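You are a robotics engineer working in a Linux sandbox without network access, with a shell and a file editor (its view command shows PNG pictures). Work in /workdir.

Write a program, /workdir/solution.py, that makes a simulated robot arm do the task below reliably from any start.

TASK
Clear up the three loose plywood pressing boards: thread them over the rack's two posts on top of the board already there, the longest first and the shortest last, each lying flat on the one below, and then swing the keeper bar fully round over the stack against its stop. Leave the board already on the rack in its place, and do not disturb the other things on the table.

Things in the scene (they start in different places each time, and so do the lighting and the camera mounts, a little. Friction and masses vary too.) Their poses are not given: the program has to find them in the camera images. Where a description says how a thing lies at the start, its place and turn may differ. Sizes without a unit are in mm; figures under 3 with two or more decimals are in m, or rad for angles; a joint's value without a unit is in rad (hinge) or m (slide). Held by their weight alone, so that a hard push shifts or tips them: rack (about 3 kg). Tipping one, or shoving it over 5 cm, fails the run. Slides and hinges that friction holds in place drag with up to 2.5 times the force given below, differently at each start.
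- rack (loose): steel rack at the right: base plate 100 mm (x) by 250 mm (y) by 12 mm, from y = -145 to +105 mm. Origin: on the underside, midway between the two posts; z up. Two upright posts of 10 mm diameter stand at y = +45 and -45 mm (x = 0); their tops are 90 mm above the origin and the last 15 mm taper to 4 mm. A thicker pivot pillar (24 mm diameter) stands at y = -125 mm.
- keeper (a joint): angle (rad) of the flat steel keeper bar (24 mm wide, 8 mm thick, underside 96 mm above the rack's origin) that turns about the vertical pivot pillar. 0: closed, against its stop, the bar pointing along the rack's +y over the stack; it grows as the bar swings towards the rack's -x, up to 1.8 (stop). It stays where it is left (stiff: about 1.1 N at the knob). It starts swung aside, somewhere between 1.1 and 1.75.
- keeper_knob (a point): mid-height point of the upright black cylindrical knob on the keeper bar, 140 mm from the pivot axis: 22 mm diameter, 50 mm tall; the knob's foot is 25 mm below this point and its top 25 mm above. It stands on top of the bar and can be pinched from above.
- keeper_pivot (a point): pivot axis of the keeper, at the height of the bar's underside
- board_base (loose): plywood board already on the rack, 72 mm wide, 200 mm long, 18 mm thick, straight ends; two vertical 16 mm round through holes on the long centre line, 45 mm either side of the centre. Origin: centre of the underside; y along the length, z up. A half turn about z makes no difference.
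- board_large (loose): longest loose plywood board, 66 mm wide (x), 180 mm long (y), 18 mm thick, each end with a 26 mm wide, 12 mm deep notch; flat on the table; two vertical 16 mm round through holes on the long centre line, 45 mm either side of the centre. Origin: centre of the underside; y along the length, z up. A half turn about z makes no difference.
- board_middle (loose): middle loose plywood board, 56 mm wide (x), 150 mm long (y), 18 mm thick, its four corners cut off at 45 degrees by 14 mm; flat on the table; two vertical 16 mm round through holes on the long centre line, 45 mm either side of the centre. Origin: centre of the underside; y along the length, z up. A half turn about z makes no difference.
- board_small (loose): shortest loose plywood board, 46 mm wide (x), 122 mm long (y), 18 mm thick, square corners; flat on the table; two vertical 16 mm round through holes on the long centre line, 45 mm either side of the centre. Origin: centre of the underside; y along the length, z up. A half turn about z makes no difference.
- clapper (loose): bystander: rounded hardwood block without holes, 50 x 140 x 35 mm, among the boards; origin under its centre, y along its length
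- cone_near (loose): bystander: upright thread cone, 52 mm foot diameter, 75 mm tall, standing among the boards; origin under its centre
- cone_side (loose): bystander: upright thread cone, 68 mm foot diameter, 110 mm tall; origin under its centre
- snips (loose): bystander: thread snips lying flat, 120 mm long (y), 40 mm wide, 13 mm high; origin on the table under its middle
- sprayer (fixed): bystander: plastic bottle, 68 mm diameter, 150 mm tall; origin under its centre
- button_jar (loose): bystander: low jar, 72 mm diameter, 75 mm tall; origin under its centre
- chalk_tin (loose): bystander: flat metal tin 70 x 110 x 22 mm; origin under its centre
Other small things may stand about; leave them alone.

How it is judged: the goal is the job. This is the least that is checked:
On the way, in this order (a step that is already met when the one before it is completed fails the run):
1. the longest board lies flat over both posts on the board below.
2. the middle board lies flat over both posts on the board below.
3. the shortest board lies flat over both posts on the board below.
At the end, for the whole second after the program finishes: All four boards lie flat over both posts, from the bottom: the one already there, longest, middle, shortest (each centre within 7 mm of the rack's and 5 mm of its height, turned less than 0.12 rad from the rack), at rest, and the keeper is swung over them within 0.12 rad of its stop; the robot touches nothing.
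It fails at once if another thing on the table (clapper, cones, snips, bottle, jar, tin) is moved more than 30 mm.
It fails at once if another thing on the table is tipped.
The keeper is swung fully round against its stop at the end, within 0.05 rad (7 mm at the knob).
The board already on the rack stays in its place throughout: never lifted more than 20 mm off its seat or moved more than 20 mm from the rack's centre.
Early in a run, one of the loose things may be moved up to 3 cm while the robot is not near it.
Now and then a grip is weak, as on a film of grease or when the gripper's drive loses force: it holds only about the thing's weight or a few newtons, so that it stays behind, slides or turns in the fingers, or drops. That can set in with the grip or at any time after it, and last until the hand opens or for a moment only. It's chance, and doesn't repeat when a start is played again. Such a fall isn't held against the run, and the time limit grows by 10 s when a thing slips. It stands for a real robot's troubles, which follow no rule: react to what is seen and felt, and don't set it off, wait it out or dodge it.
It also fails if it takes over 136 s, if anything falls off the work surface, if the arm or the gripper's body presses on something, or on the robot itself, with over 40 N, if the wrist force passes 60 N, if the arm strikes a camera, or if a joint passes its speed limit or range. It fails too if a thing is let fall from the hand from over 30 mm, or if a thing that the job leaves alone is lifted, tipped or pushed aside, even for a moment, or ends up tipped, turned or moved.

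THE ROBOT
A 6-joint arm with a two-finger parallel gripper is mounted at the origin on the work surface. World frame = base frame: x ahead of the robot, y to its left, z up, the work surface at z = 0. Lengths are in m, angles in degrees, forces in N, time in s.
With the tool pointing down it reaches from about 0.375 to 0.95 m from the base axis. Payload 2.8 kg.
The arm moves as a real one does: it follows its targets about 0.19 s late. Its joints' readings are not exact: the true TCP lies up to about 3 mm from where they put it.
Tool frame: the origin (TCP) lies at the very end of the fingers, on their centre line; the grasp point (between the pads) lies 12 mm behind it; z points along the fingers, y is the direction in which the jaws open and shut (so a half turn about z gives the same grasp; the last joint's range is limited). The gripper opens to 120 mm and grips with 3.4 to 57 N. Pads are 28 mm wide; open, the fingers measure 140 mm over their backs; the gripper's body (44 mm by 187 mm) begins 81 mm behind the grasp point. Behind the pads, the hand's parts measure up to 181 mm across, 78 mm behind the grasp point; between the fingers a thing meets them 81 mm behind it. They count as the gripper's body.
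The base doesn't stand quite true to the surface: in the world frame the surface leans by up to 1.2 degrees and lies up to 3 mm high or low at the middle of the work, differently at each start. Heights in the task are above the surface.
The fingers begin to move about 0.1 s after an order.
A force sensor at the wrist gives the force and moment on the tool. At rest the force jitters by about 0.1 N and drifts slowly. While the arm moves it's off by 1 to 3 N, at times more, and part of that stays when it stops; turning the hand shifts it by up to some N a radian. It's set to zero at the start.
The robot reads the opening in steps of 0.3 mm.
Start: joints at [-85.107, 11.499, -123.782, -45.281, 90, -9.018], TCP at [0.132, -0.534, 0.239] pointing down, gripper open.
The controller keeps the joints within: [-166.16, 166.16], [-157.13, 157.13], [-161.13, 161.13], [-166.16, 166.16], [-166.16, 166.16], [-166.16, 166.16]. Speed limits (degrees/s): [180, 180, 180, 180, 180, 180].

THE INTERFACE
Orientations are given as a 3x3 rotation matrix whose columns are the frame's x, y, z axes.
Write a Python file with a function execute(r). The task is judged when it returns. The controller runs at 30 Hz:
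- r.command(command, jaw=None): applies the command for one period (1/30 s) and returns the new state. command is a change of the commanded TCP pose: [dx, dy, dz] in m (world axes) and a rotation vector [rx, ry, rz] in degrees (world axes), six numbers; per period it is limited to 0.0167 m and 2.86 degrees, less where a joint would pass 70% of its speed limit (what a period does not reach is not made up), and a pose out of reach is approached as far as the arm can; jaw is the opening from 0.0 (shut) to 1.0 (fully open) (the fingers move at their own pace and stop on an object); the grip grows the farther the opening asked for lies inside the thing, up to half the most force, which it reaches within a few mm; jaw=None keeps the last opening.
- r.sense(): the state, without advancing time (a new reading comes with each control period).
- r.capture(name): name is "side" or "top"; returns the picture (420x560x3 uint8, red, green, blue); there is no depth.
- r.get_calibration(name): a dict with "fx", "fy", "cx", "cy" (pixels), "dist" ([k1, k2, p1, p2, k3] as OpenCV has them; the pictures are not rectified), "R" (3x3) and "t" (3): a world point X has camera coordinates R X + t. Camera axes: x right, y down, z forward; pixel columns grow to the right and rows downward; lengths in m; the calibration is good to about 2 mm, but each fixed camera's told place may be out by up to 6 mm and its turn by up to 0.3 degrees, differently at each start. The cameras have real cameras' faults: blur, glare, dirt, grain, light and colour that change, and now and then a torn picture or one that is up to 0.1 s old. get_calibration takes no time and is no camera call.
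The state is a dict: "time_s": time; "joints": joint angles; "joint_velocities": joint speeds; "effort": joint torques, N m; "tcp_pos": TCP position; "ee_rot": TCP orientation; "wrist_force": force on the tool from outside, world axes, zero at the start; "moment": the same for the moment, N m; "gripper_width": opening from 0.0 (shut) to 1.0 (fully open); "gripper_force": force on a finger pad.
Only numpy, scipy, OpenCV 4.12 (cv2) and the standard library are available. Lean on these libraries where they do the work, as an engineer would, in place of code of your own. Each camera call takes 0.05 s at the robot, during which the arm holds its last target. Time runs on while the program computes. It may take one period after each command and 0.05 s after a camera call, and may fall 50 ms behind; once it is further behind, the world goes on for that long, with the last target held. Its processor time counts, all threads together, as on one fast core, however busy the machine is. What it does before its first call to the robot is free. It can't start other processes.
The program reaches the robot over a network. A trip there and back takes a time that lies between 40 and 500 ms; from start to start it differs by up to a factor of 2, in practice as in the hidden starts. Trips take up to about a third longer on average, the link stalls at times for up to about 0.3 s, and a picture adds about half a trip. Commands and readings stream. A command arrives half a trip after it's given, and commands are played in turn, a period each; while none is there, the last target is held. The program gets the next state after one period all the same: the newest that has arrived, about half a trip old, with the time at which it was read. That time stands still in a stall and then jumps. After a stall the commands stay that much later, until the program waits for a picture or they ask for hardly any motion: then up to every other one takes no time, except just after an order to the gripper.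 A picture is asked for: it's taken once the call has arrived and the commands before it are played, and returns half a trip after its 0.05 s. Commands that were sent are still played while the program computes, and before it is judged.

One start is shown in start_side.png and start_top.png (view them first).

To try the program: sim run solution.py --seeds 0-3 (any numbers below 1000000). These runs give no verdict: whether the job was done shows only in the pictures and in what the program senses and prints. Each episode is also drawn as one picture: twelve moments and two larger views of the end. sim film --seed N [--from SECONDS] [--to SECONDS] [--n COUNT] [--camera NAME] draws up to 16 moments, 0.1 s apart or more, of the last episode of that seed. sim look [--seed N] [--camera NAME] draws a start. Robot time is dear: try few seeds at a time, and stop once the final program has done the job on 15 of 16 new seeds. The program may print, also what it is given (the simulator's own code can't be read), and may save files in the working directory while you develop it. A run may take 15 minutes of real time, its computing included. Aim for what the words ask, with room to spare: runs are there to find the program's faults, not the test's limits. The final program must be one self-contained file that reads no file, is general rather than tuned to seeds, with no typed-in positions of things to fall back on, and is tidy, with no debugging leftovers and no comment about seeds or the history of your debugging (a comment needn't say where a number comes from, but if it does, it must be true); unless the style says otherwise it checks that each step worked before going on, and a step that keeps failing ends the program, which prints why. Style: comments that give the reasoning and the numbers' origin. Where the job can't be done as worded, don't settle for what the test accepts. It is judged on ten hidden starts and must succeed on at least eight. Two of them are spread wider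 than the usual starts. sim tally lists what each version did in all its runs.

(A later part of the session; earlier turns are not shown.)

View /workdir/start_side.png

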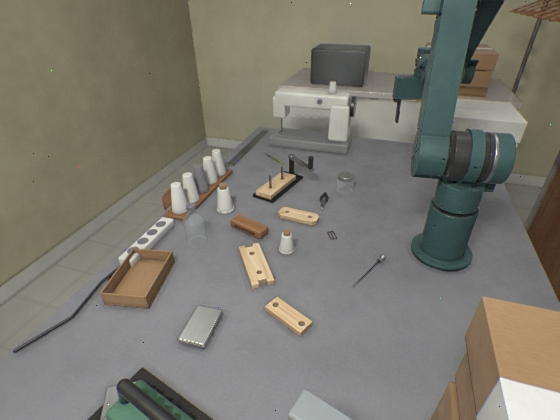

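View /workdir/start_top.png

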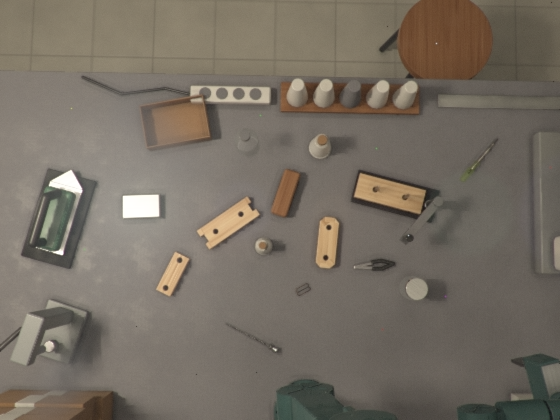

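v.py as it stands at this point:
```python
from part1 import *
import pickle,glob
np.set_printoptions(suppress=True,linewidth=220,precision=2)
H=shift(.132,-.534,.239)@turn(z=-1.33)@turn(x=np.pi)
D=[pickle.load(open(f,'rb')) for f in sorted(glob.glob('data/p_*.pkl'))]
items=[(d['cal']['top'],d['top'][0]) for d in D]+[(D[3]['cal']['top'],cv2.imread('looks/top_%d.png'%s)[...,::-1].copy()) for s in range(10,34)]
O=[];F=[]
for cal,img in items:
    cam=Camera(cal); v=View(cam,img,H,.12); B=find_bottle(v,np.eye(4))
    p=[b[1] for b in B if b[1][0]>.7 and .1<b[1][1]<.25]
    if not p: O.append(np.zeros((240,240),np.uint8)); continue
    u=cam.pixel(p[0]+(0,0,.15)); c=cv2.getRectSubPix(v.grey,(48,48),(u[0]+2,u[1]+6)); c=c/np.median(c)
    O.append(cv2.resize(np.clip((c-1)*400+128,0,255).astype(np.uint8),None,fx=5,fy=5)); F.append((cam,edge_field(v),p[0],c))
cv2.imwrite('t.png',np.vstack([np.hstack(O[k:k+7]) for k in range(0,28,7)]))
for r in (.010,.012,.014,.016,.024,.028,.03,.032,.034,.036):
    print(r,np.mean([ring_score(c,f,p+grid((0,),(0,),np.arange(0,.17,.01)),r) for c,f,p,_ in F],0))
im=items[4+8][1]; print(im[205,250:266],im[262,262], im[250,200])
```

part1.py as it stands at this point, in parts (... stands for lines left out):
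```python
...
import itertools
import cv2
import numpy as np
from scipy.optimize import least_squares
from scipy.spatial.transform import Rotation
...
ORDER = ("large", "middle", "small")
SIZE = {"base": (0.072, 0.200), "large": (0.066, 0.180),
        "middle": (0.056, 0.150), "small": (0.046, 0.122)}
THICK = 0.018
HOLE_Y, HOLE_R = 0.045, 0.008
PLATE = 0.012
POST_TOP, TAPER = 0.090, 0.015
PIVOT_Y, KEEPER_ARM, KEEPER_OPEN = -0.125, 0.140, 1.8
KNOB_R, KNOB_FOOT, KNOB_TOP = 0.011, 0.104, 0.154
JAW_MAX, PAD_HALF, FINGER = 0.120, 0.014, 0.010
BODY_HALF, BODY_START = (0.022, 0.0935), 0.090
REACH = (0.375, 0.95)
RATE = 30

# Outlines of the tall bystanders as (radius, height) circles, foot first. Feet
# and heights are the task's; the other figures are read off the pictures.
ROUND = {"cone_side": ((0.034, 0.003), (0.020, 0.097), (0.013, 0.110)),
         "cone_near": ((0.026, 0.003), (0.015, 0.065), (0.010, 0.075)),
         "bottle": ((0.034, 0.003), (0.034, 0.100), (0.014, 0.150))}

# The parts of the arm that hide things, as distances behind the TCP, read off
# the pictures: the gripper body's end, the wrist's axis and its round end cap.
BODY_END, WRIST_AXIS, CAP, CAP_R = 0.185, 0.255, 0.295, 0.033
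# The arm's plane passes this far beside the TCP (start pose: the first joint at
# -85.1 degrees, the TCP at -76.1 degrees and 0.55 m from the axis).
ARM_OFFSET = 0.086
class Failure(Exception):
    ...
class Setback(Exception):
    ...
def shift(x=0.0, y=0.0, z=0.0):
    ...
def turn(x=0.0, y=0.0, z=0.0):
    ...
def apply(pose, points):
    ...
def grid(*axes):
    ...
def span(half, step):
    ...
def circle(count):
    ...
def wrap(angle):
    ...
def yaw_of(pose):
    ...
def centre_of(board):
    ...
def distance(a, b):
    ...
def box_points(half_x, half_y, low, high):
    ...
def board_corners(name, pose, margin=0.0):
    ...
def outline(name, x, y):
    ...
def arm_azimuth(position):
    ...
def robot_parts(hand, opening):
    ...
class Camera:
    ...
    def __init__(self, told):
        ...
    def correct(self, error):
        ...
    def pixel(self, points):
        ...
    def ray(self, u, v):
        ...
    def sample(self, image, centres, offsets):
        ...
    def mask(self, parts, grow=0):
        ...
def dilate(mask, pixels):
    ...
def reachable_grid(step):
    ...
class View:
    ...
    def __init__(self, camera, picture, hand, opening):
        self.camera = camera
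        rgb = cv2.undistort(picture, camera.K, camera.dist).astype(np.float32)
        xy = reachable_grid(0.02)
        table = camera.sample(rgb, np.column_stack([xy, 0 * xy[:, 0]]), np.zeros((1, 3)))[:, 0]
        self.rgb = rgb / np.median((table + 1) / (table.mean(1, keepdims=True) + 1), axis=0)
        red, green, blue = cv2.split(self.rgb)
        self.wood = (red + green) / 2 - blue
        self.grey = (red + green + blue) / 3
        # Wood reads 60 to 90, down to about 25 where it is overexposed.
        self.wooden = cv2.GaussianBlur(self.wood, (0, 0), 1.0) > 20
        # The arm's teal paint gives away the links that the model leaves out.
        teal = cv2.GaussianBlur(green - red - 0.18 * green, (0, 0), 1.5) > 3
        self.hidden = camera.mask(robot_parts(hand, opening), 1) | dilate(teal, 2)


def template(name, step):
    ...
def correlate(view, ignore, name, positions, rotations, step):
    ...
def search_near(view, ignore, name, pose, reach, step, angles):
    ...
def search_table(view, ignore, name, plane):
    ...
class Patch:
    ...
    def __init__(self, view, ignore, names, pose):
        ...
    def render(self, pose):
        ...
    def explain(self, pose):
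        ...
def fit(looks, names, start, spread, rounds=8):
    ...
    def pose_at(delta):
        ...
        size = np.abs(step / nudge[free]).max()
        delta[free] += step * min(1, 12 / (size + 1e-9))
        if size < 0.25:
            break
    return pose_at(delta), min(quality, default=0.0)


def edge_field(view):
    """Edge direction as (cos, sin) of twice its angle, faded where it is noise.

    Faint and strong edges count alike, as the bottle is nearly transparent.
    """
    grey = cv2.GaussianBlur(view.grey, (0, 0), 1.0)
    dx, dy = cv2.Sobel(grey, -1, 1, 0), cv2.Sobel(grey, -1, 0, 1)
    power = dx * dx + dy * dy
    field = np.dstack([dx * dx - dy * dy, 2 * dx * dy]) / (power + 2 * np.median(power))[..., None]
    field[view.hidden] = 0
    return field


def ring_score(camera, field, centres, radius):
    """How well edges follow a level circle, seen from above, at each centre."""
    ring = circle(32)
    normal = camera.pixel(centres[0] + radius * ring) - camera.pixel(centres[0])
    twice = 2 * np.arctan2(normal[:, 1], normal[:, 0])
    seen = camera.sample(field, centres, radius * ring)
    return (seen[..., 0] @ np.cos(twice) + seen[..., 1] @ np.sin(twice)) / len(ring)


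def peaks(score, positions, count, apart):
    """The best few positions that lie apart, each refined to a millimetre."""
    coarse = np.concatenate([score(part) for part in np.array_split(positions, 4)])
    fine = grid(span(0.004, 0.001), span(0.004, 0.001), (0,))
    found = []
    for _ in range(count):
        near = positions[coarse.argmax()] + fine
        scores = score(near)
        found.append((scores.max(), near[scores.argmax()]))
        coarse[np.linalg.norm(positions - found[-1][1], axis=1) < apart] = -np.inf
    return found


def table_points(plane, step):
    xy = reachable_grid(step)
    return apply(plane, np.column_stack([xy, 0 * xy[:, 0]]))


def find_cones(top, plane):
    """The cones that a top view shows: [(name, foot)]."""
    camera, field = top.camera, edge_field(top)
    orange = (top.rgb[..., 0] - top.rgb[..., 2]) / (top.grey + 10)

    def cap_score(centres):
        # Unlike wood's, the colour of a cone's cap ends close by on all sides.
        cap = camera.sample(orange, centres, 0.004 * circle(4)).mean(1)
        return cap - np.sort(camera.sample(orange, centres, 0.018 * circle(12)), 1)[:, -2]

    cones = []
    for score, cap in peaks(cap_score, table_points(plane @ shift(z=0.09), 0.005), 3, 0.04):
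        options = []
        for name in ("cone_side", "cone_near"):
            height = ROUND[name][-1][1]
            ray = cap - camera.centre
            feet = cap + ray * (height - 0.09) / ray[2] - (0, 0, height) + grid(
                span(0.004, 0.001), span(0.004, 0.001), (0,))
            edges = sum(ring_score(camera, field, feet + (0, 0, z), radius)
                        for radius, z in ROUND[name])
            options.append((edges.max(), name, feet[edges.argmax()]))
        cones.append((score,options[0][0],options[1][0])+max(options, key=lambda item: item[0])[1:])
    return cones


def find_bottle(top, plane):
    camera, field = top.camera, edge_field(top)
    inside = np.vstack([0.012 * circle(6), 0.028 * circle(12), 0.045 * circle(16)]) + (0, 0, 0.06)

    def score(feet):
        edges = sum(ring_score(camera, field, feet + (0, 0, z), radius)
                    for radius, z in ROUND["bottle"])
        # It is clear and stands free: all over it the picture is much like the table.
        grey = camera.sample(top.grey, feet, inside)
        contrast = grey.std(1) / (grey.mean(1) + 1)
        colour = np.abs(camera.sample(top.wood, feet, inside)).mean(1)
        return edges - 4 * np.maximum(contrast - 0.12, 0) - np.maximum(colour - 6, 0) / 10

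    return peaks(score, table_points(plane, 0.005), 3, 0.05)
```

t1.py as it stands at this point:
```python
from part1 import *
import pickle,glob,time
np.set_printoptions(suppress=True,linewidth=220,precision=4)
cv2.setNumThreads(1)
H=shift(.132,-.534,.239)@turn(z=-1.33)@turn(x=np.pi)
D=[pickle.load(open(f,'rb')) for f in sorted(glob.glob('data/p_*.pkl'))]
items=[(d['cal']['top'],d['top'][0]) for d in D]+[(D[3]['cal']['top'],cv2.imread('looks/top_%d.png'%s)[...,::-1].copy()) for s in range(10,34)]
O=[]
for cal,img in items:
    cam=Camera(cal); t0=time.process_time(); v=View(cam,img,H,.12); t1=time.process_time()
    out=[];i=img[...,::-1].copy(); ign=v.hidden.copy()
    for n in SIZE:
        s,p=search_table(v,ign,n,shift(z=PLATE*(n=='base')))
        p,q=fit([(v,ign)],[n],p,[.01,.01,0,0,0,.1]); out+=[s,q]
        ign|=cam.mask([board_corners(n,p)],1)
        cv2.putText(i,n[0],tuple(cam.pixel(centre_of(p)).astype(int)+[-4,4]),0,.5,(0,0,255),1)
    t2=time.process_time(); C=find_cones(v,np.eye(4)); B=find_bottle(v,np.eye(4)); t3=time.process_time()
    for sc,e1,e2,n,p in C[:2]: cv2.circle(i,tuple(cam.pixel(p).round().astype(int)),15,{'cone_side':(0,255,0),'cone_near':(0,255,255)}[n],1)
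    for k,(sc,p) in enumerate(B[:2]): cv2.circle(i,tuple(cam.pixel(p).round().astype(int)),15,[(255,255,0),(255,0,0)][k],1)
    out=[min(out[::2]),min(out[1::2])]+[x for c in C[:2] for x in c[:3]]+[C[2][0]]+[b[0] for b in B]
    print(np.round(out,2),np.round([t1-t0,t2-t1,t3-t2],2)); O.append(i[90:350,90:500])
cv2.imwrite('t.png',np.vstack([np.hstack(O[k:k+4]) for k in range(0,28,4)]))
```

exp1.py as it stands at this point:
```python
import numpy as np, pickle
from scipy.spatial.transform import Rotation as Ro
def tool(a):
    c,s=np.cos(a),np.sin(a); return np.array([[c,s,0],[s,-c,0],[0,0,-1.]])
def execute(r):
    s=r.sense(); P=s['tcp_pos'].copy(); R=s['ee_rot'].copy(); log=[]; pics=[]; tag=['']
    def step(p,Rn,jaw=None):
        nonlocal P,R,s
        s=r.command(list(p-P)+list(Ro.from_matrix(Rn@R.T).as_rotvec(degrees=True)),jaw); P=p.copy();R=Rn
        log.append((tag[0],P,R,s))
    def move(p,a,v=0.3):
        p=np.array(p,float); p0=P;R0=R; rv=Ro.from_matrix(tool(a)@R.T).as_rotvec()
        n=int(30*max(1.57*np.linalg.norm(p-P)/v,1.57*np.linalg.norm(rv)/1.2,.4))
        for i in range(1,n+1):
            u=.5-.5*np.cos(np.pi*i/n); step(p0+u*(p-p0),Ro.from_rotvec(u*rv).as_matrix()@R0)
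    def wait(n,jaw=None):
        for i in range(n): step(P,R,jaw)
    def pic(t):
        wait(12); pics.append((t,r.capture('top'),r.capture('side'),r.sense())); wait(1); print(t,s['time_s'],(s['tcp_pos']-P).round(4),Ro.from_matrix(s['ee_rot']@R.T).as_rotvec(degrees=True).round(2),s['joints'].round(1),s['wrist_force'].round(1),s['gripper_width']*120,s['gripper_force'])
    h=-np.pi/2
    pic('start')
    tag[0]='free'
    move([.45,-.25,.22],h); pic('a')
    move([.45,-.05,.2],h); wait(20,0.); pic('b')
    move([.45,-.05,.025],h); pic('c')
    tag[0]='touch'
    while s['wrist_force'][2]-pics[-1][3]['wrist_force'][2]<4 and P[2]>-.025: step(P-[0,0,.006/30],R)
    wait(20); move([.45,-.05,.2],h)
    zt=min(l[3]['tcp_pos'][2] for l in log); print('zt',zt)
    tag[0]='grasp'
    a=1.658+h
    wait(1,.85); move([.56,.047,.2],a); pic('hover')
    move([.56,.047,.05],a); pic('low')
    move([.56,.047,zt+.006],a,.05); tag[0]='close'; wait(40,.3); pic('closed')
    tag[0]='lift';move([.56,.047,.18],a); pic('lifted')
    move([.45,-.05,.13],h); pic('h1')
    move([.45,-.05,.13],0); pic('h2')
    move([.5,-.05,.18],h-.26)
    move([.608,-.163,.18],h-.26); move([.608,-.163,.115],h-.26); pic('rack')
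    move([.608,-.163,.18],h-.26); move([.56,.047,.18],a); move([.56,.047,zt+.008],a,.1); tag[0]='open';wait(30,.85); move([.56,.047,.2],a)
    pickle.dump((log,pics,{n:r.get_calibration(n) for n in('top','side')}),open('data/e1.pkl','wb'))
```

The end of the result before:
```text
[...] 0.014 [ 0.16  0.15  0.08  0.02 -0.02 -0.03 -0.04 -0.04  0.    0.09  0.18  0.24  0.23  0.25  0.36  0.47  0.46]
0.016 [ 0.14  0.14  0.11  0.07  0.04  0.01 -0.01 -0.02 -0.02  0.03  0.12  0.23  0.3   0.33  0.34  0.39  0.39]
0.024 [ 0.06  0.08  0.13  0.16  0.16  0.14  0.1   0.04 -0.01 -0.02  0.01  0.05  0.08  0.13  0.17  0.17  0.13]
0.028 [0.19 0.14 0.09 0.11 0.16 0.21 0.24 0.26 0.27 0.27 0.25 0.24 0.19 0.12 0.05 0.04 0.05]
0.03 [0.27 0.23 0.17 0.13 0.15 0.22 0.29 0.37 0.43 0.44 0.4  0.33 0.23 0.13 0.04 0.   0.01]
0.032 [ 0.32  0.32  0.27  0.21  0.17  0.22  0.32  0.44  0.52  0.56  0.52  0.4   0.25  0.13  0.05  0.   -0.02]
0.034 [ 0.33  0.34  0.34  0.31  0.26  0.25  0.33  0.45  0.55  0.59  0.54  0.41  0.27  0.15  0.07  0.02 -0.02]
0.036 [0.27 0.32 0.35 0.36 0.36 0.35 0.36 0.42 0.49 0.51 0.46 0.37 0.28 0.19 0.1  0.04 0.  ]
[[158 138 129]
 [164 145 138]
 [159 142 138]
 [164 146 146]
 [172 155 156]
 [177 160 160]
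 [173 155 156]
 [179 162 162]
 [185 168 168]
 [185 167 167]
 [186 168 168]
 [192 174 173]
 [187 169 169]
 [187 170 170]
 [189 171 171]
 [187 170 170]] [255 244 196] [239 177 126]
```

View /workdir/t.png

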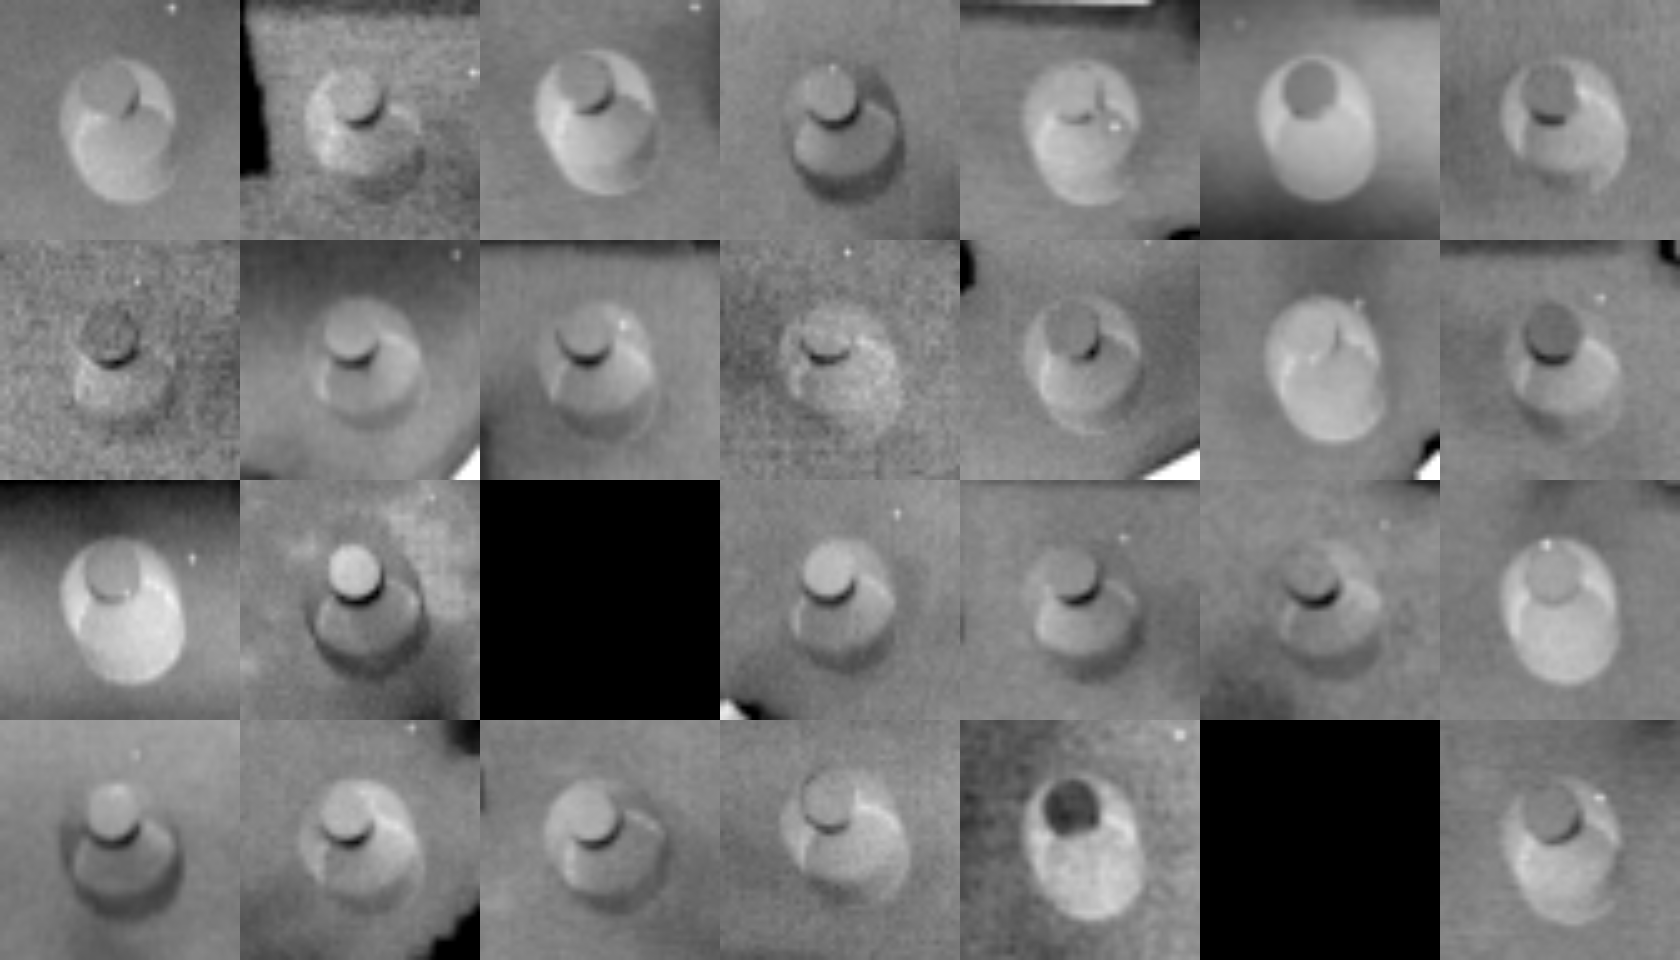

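```bash
cd /workdir; python3 - <<'E'
s=open('part1.py').read()
s=s.replace("(0.034, 0.100), (0.014","(0.034, 0.090), (0.014")
s=s.replace("""        self.rgb = rgb / np.median((table + 1) / (table.mean(1, keepdims=True) + 1), axis=0)
        red, green, blue = cv2.split(self.rgb)
        self.wood = (red + green) / 2 - blue
""","""        self.rgb = rgb / np.median((table + 1) / (table.mean(1, keepdims=True) + 1), axis=0)
        red, green, blue = cv2.split(self.rgb)
        self.wood = (red + green) / 2 - blue
        # Overexposure clips red and green first. On unclipped wood the channel
        # reads about 0.6 of the blue, so the blue stands in for what is lost.
        yellow = np.minimum(self.wood, rgb[..., 1] - rgb[..., 2])
        clipped = np.clip((rgb[..., 0] - 235) / 15, 0, 1) * np.clip((yellow - 8) / 15, 0, 1)
        self.wood += clipped * np.maximum(0.5 * blue - self.wood, 0)
""").replace("reads about 0.6 of the blue","reads about half the blue")
s=s.replace("        # Wood reads 60 to 90, down to about 25 where it is overexposed.\n","        # Wood reads 50 to 100, the table within about 10 of zero.\n")
s=s[:s.index("def edge_field")]+'''def edge_field(view):
    """Edge direction as (cos, sin) of twice its angle, faded where it is noise.

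    Faint and strong edges count alike, as the bottle is nearly transparent.
    Slow changes of the lighting are taken out first.
    """
    grey = cv2.GaussianBlur(view.grey, (0, 0), 1.0)
    dx, dy = cv2.Sobel(grey, -1, 1, 0), cv2.Sobel(grey, -1, 0, 1)
    dx, dy = (d - cv2.blur(np.clip(d, -10, 10), (21, 21)) for d in (dx, dy))
    power = dx * dx + dy * dy
    field = np.dstack([dx * dx - dy * dy, 2 * dx * dy]) / (power + 2 * np.median(power))[..., None]
    field[view.hidden] = 0
    return field


def ring_score(camera, field, centres, ring):
    """How well edges follow points of a level circle, seen from above, at each centre."""
    normal = camera.pixel(centres[0] + ring) - camera.pixel(centres[0])
    twice = 2 * np.arctan2(normal[:, 1], normal[:, 0])
    seen = camera.sample(field, centres, ring)
    return (seen[..., 0] @ np.cos(twice) + seen[..., 1] @ np.sin(twice)) / len(ring)


def peaks(score, positions, count, apart):
    """The best few positions that lie apart, each refined to a millimetre."""
    coarse = np.concatenate([score(part) for part in np.array_split(positions, 4)])
    fine = grid(span(0.004, 0.001), span(0.004, 0.001), (0,))
    found = []
    for _ in range(count):
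        near = positions[coarse.argmax()] + fine
        scores = score(near)
        found.append((scores.max(), near[scores.argmax()]))
        coarse[np.linalg.norm(positions - found[-1][1], axis=1) < apart] = -np.inf
    return found


def table_points(plane, step):
    xy = reachable_grid(step)
    return apply(plane, np.column_stack([xy, 0 * xy[:, 0]]))


def cap_score(top, centres):
    """Unlike on wood, the colour of a cone's orange cap ends close by on all sides."""
    cap = top.camera.sample(top.wood, centres, 0.004 * circle(4)).mean(1)
    return cap - top.camera.sample(top.wood, centres, 0.019 * circle(12)).max(1)


def find_cones(top, plane):
    """The feet of the two cones, from their caps: {name: position}."""
    camera, between = top.camera, 0.09
    found = peaks(lambda at: cap_score(top, at), table_points(plane @ shift(z=between), 0.004), 3, 0.04)
    global DBG; DBG=[f[0] for f in found]
    caps = np.array([cap for _, cap in found[:2]])
    # The taller cone has the wider cap.
    rim, middle = (camera.sample(top.wood, caps, r * circle(12)).mean(1) for r in (0.012, 0.003))
    DBG+=list(np.sort(rim/middle))
    feet = {}
    for name, cap in zip(("cone_near", "cone_side"), caps[np.argsort(rim / middle)]):
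        height, ray = ROUND[name][-1][1], cap - camera.centre
        feet[name] = cap + ray * (height - between) / ray[2] - (0, 0, height)
    return feet


def find_bottle(top, plane, cones):
    """The likeliest feet of the clear bottle."""
    camera, field = top.camera, edge_field(top)
    foot, shoulder, cap = ROUND["bottle"]
    inside = np.vstack([0.012 * circle(6), 0.028 * circle(12)]) + (0, 0, 0.06)

    def score(feet):
        edges = sum(ring_score(camera, field, feet + (0, 0, z), radius * circle(32))
                    for radius, z in (shoulder, cap))
        edges += 0.5 * ring_score(camera, field, feet + (0, 0, foot[1]), foot[0] * circle(32))
        # All over it the picture is much like the table.
        grey = camera.sample(top.grey, feet, inside)
        contrast = grey.std(1) / (grey.mean(1) + 1)
        colour = np.abs(camera.sample(top.wood, feet, inside)).mean(1)
        return edges - 4 * np.maximum(contrast - 0.15, 0) - np.maximum(colour - 10, 0) / 10

    feet = table_points(plane, 0.004)
    for cone in cones:
        feet = feet[np.linalg.norm(feet - cone, axis=1) > 0.05]
    return peaks(score, feet, 3, 0.05)
'''
open('part1.py','w').write(s)
s=open('t1.py').read()
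a=s.index("    t2=time"); b=s.index("    print(np.round(out")
s=s[:a]+'''    t2=time.process_time(); C=find_cones(v,np.eye(4)); B=find_bottle(v,np.eye(4),C.values()); t3=time.process_time()
    for n,p in C.items(): cv2.circle(i,tuple(cam.pixel(p).round().astype(int)),15,{'cone_side':(0,255,0),'cone_near':(0,255,255)}[n],1)
    for k,(sc,p) in enumerate(B[:2]): cv2.circle(i,tuple(cam.pixel(p).round().astype(int)),15,[(255,255,0),(255,0,0)][k],1)
    import part1
    out=[min(out[::2]),min(out[1::2])]+part1.DBG+[b[0] for b in B]+list(B[0][1][:2])
'''+s[b:]
open('t1.py','w').write(s)
E
OMP_NUM_THREADS=1 python3 t1.py
```

View /workdir/t.png

```text
[ 0.97  0.99 45.8  37.19  7.99  0.39  0.73  1.18  1.12  1.1   0.91 -0.1 ] [0.04 0.56 0.24]
[ 0.94  0.98 33.98 30.13 14.02  0.42  0.72  1.43  1.21  1.07  0.38 -0.29] [0.02 0.5  0.27]
[ 0.95  0.98 43.17 23.09  7.18  0.38  0.73  1.57  1.38  1.26  0.38 -0.31] [0.02 0.56 0.26]
[ 0.95  0.99 32.29 31.25 11.89  0.35  0.71  1.68  1.    1.    0.79  0.16] [0.01 0.36 0.14]
[ 0.95  0.99 33.99 32.85  9.    0.54  0.75  1.43  1.32  1.21  0.34 -0.28] [0.01 0.4  0.16]
[ 0.86  0.93 68.02 30.58 10.28  0.5   0.79  1.84  1.14  1.04  0.76  0.12] [0.01 0.58 0.18]
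[ 0.94  0.96 42.26 37.31 12.81  0.43  0.72  1.28  1.08  0.91  0.72  0.2 ] [0.01 0.47 0.15]
[ 0.95  0.98 28.6  27.94  8.51  0.46  0.73  1.27  1.24  1.04  0.91  0.07] [0.01 0.38 0.16]
[ 0.95  0.99 41.89 29.46  8.99  0.4   0.7   1.47  1.24  1.1   0.76  0.22] [0.01 0.37 0.18]
[ 0.95  0.99 43.52 35.32 16.55  0.36  0.65  1.18  1.01  1.01  0.8   0.18] [0.02 0.65 0.22]
[ 0.93  0.96 44.21 40.15  9.86  0.4   0.7   1.17  1.06  0.98  0.89  0.06] [0.01 0.77 0.22]
[ 0.94  0.99 36.44 30.2   6.27  0.43  0.75  1.38  1.28  1.25  0.91 -0.12] [0.02 0.73 0.23]
[ 0.92  0.95 54.67 31.56 12.81  0.77  0.81  1.34  1.3   1.26  0.78  0.18] [0.02 0.78 0.31]
[ 0.93  0.97 32.14 25.93  7.86  0.43  0.69  1.38  1.2   1.03  0.78  0.19] [0.02 0.73 0.37]
[ 0.94  0.95 52.93 47.78 12.39  0.43  0.73  1.28  1.24  1.3   0.79  0.2 ] [0.02 0.71 0.21]
[ 0.94  0.99 28.79 32.04  7.67  0.42  0.72  1.71  1.41  1.15  0.76  0.2 ] [0.02 0.75 0.22]
[ 0.92  0.96 40.74 33.83  9.58  0.41  0.72  1.44  1.14  1.1   0.44 -0.34] [0.01 0.65 0.21]
[ 0.93  0.98 32.56 29.35  7.13  0.42  0.73  1.61  1.4   1.11  0.77  0.2 ] [0.01 0.43 0.16]
[ 0.94  0.99 37.62 37.92 12.68  0.44  0.73  1.44  1.34  1.21  0.39 -0.32] [0.01 0.5  0.17]
[ 0.95  0.98 38.78 28.32 10.34  0.46  0.68  1.08  0.95  0.86  0.72 -0.17] [0.02 0.42 0.26]
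[ 0.95  0.99 32.79 32.74  9.82  0.44  0.7   1.27  1.3   1.14  0.79  0.16] [0.02 0.47 0.19]
[ 0.95  0.99 38.11 38.69  8.86  0.41  0.71  1.66  1.1   1.06  0.77  0.17] [0.01 0.48 0.29]
[ 0.96  0.99 39.81 31.23 12.46  0.45  0.71  1.47  1.25  1.04  0.75  0.19] [0.01 0.53 0.18]
[ 0.92  0.98 36.62 30.49 15.26  0.52  0.75  1.48  0.94  0.86  0.72  0.2 ] [0.01 0.6  0.25]
[ 0.94  0.97 35.19 32.01 13.4   0.41  0.71  1.08  1.09  1.    0.9  -0.  ] [0.01 0.4  0.18]
[ 0.94  0.98 36.06 21.71  9.21  0.39  0.66  1.58  1.46  1.34  0.76  0.22] [0.01 0.52 0.15]
[ 0.93  0.99 24.92 24.94  4.84  0.37  0.74  1.46  1.36  1.42  0.35 -0.32] [0.01 0.36 0.15]
[ 0.94  0.99 34.18 33.42  6.    0.44  0.75  1.61  1.64  1.45  0.38 -0.21] [0.01 0.4  0.14]
```

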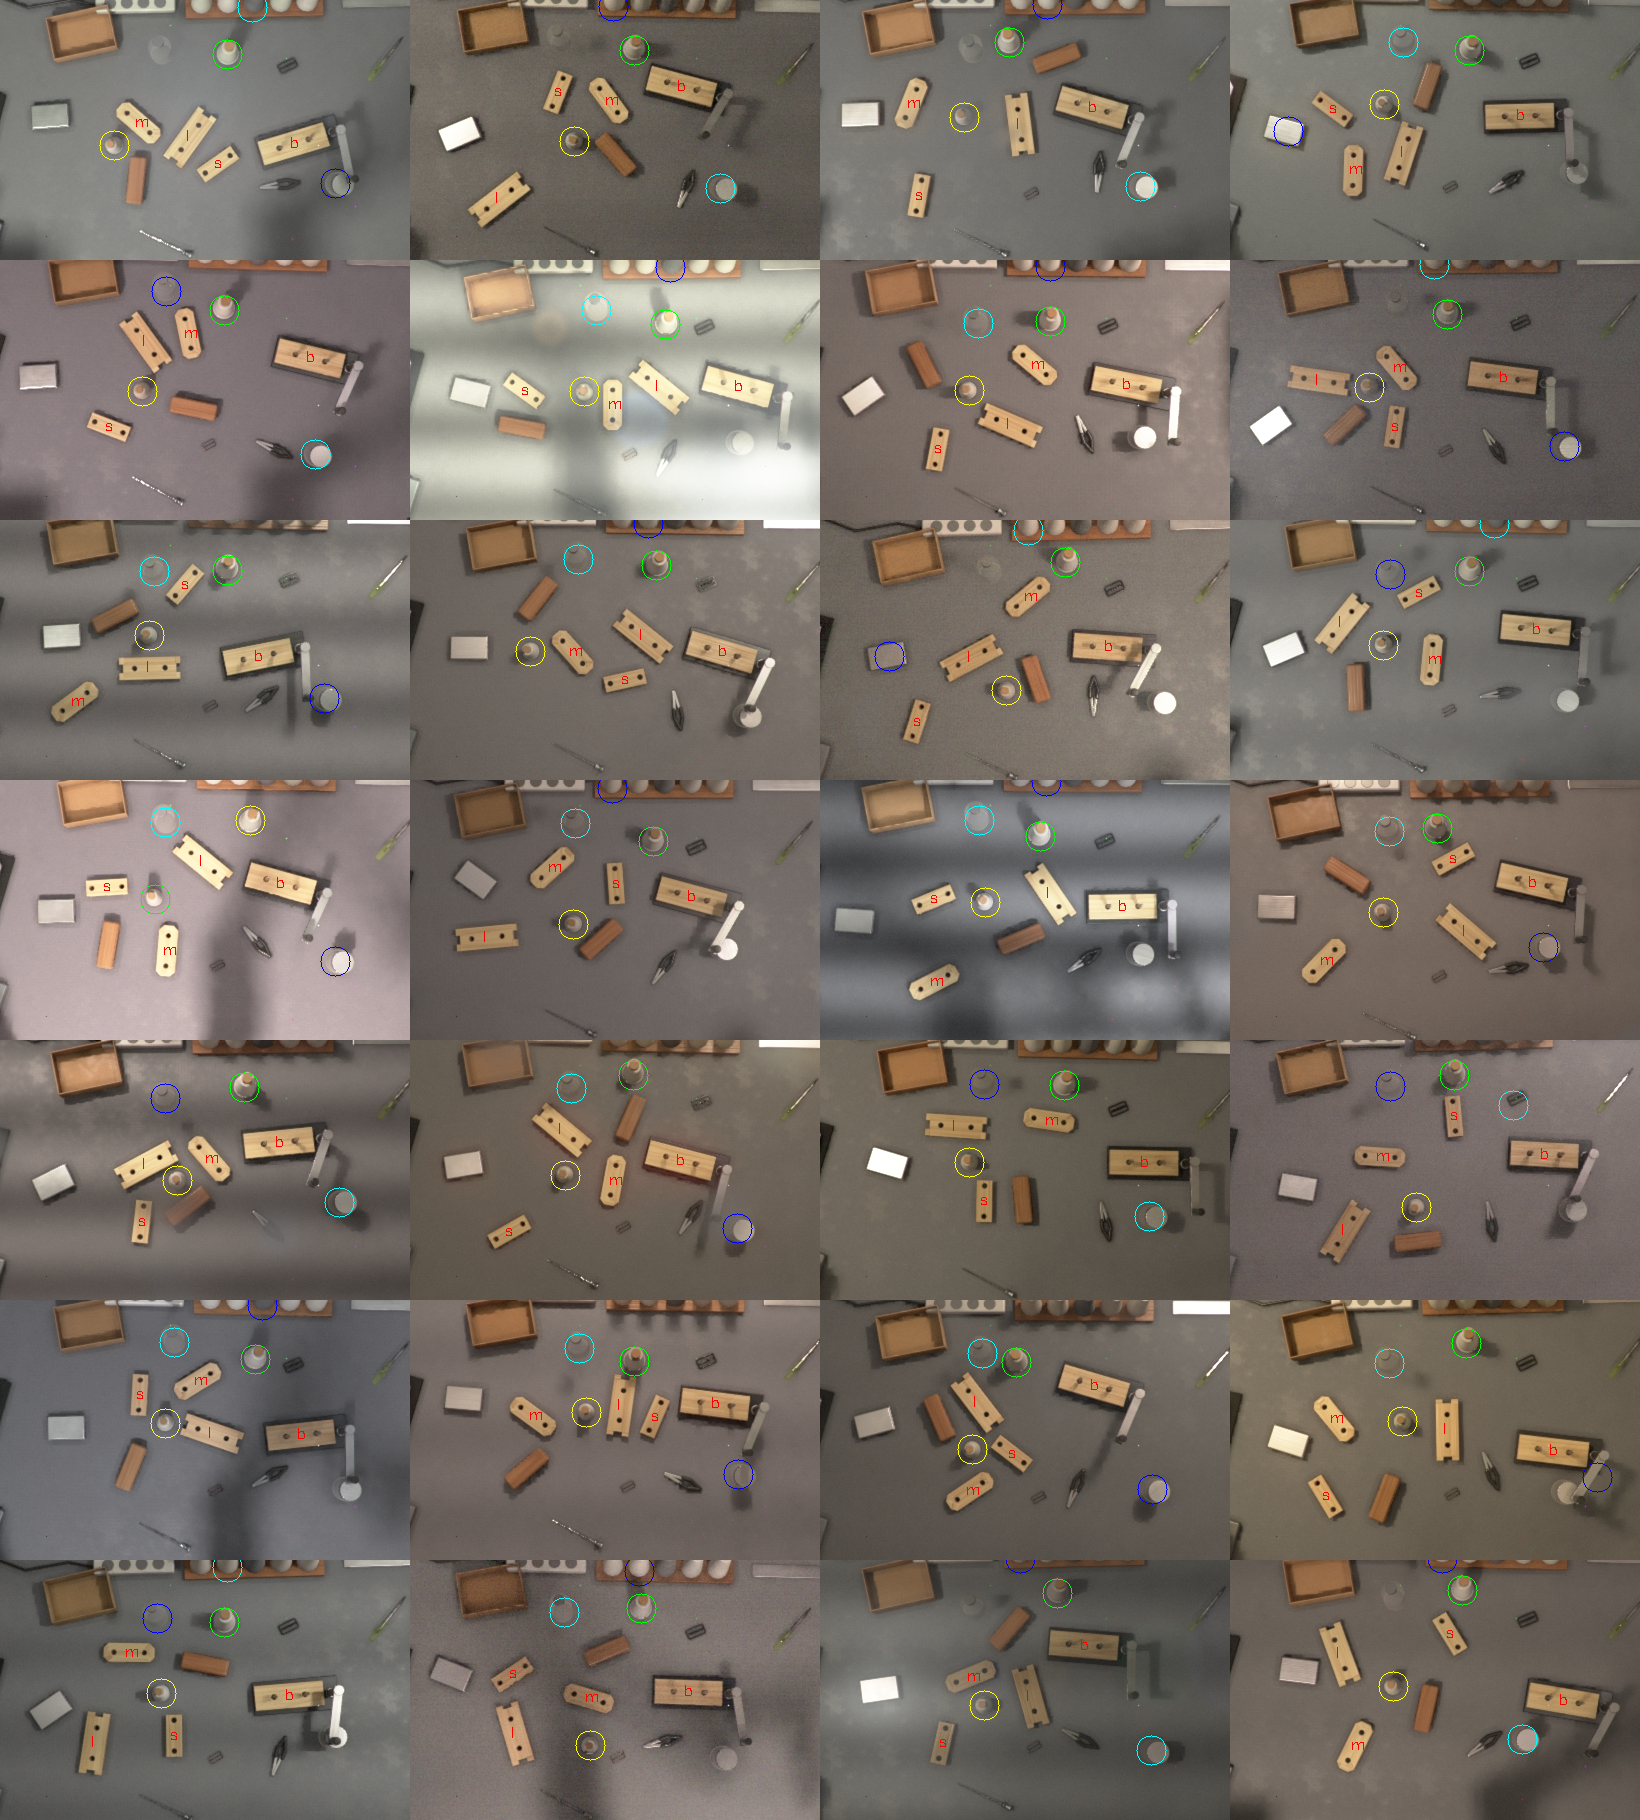

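```bash
cd /workdir; python3 - <<'E'
s=open('part1.py').read()
s=s[:s.index("def cap_score")]+'''def cap_score(top, centres):
    """Unlike on wood, the colour of a cone's orange cap ends close by on all sides."""
    cap = top.camera.sample(top.orange, centres, 0.004 * circle(4)).mean(1)
    return cap - top.camera.sample(top.orange, centres, 0.019 * circle(12)).max(1)


def find_cones(top, plane):
    """The feet of the two cones, from their caps: {name: position}."""
    camera, between = top.camera, 0.09
    found = peaks(lambda at: cap_score(top, at),
                  table_points(plane @ shift(z=between), 0.004), 2, 0.04)
    caps = np.array([cap for _, cap in found])
    # The taller cone has the wider cap.
    rim, middle = (camera.sample(top.orange, caps, r * circle(12)).mean(1) for r in (0.012, 0.003))
    feet = {}
    for name, cap in zip(("cone_near", "cone_side"), caps[np.argsort(rim / middle)]):
        height, ray = ROUND[name][-1][1], cap - camera.centre
        feet[name] = cap + ray * (height - between) / ray[2] - (0, 0, height)
    return feet


def find_bottle(top, feet):
    """Those of the possible feet where the clear bottle may well stand."""
    camera, field = top.camera, edge_field(top)
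    foot, shoulder, cap = ROUND["bottle"]
    inside = np.vstack([0.012 * circle(6), 0.028 * circle(12), 0.045 * circle(12)]) + (0, 0, 0.06)

    def score(at):
        edges = sum(weight * ring_score(camera, field, at + (0, 0, z), radius * circle(32))
                    for weight, (radius, z) in ((0.5, foot), (1, shoulder), (1, cap)))
        # All over it the picture is much like the table.
        grey = camera.sample(top.grey, at, inside)
        contrast = grey.std(1) / (grey.mean(1) + 1)
        colour = np.abs(camera.sample(top.wood, at, inside)).mean(1)
        return edges - 4 * np.maximum(contrast - 0.17, 0) - np.maximum(colour - 10, 0) / 10

    return peaks(score, feet, 2, 0.05)
'''
s=s.replace("        self.grey = (red","        self.orange = red - blue\n        self.grey = (red")
open('part1.py','w').write(s)
s=open('t1.py').read()
a=s.index("    t2=time"); b=s.index("    print(np.round(out")
s=s.replace("out=[];","out=[];P=[];").replace("out+=[s,q]","out+=[s,q];P.append(p[:3,3])")
a=s.index("    t2=time"); b=s.index("    print(np.round(out")
s=s[:a]+'''    t2=time.process_time(); C=find_cones(v,np.eye(4)); F=table_points(np.eye(4),.004)
    for c in C.values(): F=F[np.linalg.norm(F-c,axis=1)>.055]
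    tr=(F[:,0]>.68)&(F[:,0]<.85)&(F[:,1]>.1)&(F[:,1]<.26)
    near=np.min([np.linalg.norm(F-p,axis=1) for p in P[1:]],0)<.15
    B=[find_bottle(v,F[tr])[0]]; B+=[find_bottle(v,F[near&(np.linalg.norm(F-B[0][1],axis=1)>.05)])[0]]; t3=time.process_time()
    for n,p in C.items(): cv2.circle(i,tuple(cam.pixel(p).round().astype(int)),15,{'cone_side':(0,255,0),'cone_near':(0,255,255)}[n],1)
    for k,(sc,p) in enumerate(B[:2]): cv2.circle(i,tuple(cam.pixel(p).round().astype(int)),15,[(255,255,0),(255,0,0)][k],1)
    out=[min(out[::2]),min(out[1::2])]+[b[0] for b in B]+list(B[0][1][:2])+[C['cone_side'][0]]
'''+s[b:]
open('t1.py','w').write(s)
E
OMP_NUM_THREADS=1 python3 t1.py
cat > v.py <<'E'
from part1 import *
import pickle,glob
np.set_printoptions(suppress=True,linewidth=220,precision=2)
log,pics,cal=pickle.load(open('data/e1.pkl','rb'))
cams=[Camera(cal[n]) for n in('top','side')]; O=[[],[]]
for k in (1,4,8,10):
    s=pics[k][3]; H=np.eye(4); H[:3,:3]=s['ee_rot']; H[:3,3]=s['tcp_pos']
    for c,cam in enumerate(cams):
        v=View(cam,pics[k][1+c],H,s['gripper_width']*.12); i=cv2.resize(np.clip(v.rgb[...,::-1],0,255).astype(np.uint8),None,fx=3,fy=3,interpolation=cv2.INTER_CUBIC)
        for P in robot_parts(H,s['gripper_width']*.12): cv2.polylines(i,[cv2.convexHull((cam.pixel(P)*3+1).round().astype(np.int32))],True,(0,0,255))
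        for p in cam.pixel(apply(H,CAP_R*circle(24)-(0,0,CAP))): cv2.circle(i,tuple((p*3+1).round().astype(int)),1,(0,255,255),-1)
        u=(cam.pixel(apply(H,(0,0,-.15)))*3).astype(int); O[c].append(cv2.getRectSubPix(i,(480,480),(int(u[0])+(80 if c else 0),int(u[1])+(0 if c else 80))))
cv2.imwrite('s.png',np.vstack([np.hstack(o) for o in O]))
E
python3 v.py
```

View /workdir/s.png

```text
[0.97 0.99 1.1  0.51 0.78 0.17 0.77] [0.03 0.57 0.11]
[0.94 0.98 1.07 0.55 0.81 0.2  0.79] [0.02 0.52 0.1 ]
[0.95 0.98 1.09 0.87 0.78 0.18 0.81] [0.01 0.57 0.17]
[0.95 0.99 1.68 0.93 0.79 0.16 0.77] [0.02 0.64 0.13]
[0.95 0.99 1.32 0.51 0.82 0.18 0.77] [0.02 0.69 0.12]
[0.86 0.93 1.84 0.93 0.76 0.12 0.73] [0.03 0.72 0.1 ]
[0.94 0.96 1.28 0.83 0.72 0.2  0.73] [0.02 0.45 0.09]
[0.95 0.98 1.04 0.85 0.77 0.17 0.75] [0.01 0.3  0.1 ]
[0.95 0.99 1.47 0.68 0.76 0.22 0.77] [0.02 0.31 0.09]
[0.95 0.99 1.18 0.58 0.8  0.18 0.78] [0.01 0.42 0.12]
[0.93 0.96 0.98 0.54 0.76 0.17 0.79] [0.01 0.68 0.11]
[0.94 0.99 1.28 0.89 0.75 0.2  0.76] [0.01 0.42 0.1 ]
[0.92 0.95 1.34 1.03 0.78 0.18 0.79] [0.01 0.45 0.1 ]
[0.93 0.97 1.38 0.66 0.78 0.19 0.73] [0.01 0.5  0.12]
[0.94 0.95 1.28 0.58 0.79 0.2  0.75] [0.01 0.5  0.1 ]
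[0.94 0.99 1.71 0.86 0.76 0.2  0.77] [0.01 0.42 0.1 ]
[0.92 0.96 1.14 0.86 0.74 0.18 0.78] [0.01 0.39 0.1 ]
[0.93 0.98 1.61 0.76 0.77 0.2  0.81] [0.01 0.39 0.1 ]
[0.94 0.99 1.34 1.   0.78 0.19 0.78] [0.01 0.51 0.11]
[0.95 0.98 0.95 0.77 0.77 0.2  0.81] [0.01 0.36 0.1 ]
[0.95 0.99 1.27 0.53 0.79 0.16 0.74] [0.01 0.43 0.1 ]
[0.95 0.99 1.66 0.66 0.77 0.17 0.73] [0.01 0.48 0.1 ]
[0.96 0.99 1.47 0.78 0.75 0.19 0.73] [0.01 0.47 0.1 ]
[0.92 0.98 1.48 0.84 0.72 0.2  0.79] [0.01 0.56 0.11]
[0.94 0.97 1.09 0.88 0.74 0.21 0.73] [0.02 0.63 0.13]
[0.94 0.98 1.58 0.62 0.76 0.22 0.77] [0.02 0.63 0.12]
[0.93 0.99 0.97 0.88 0.76 0.22 0.82] [0.02 0.46 0.1 ]
[0.94 0.99 1.12 0.52 0.79 0.19 0.83] [0.01 0.44 0.1 ]
```

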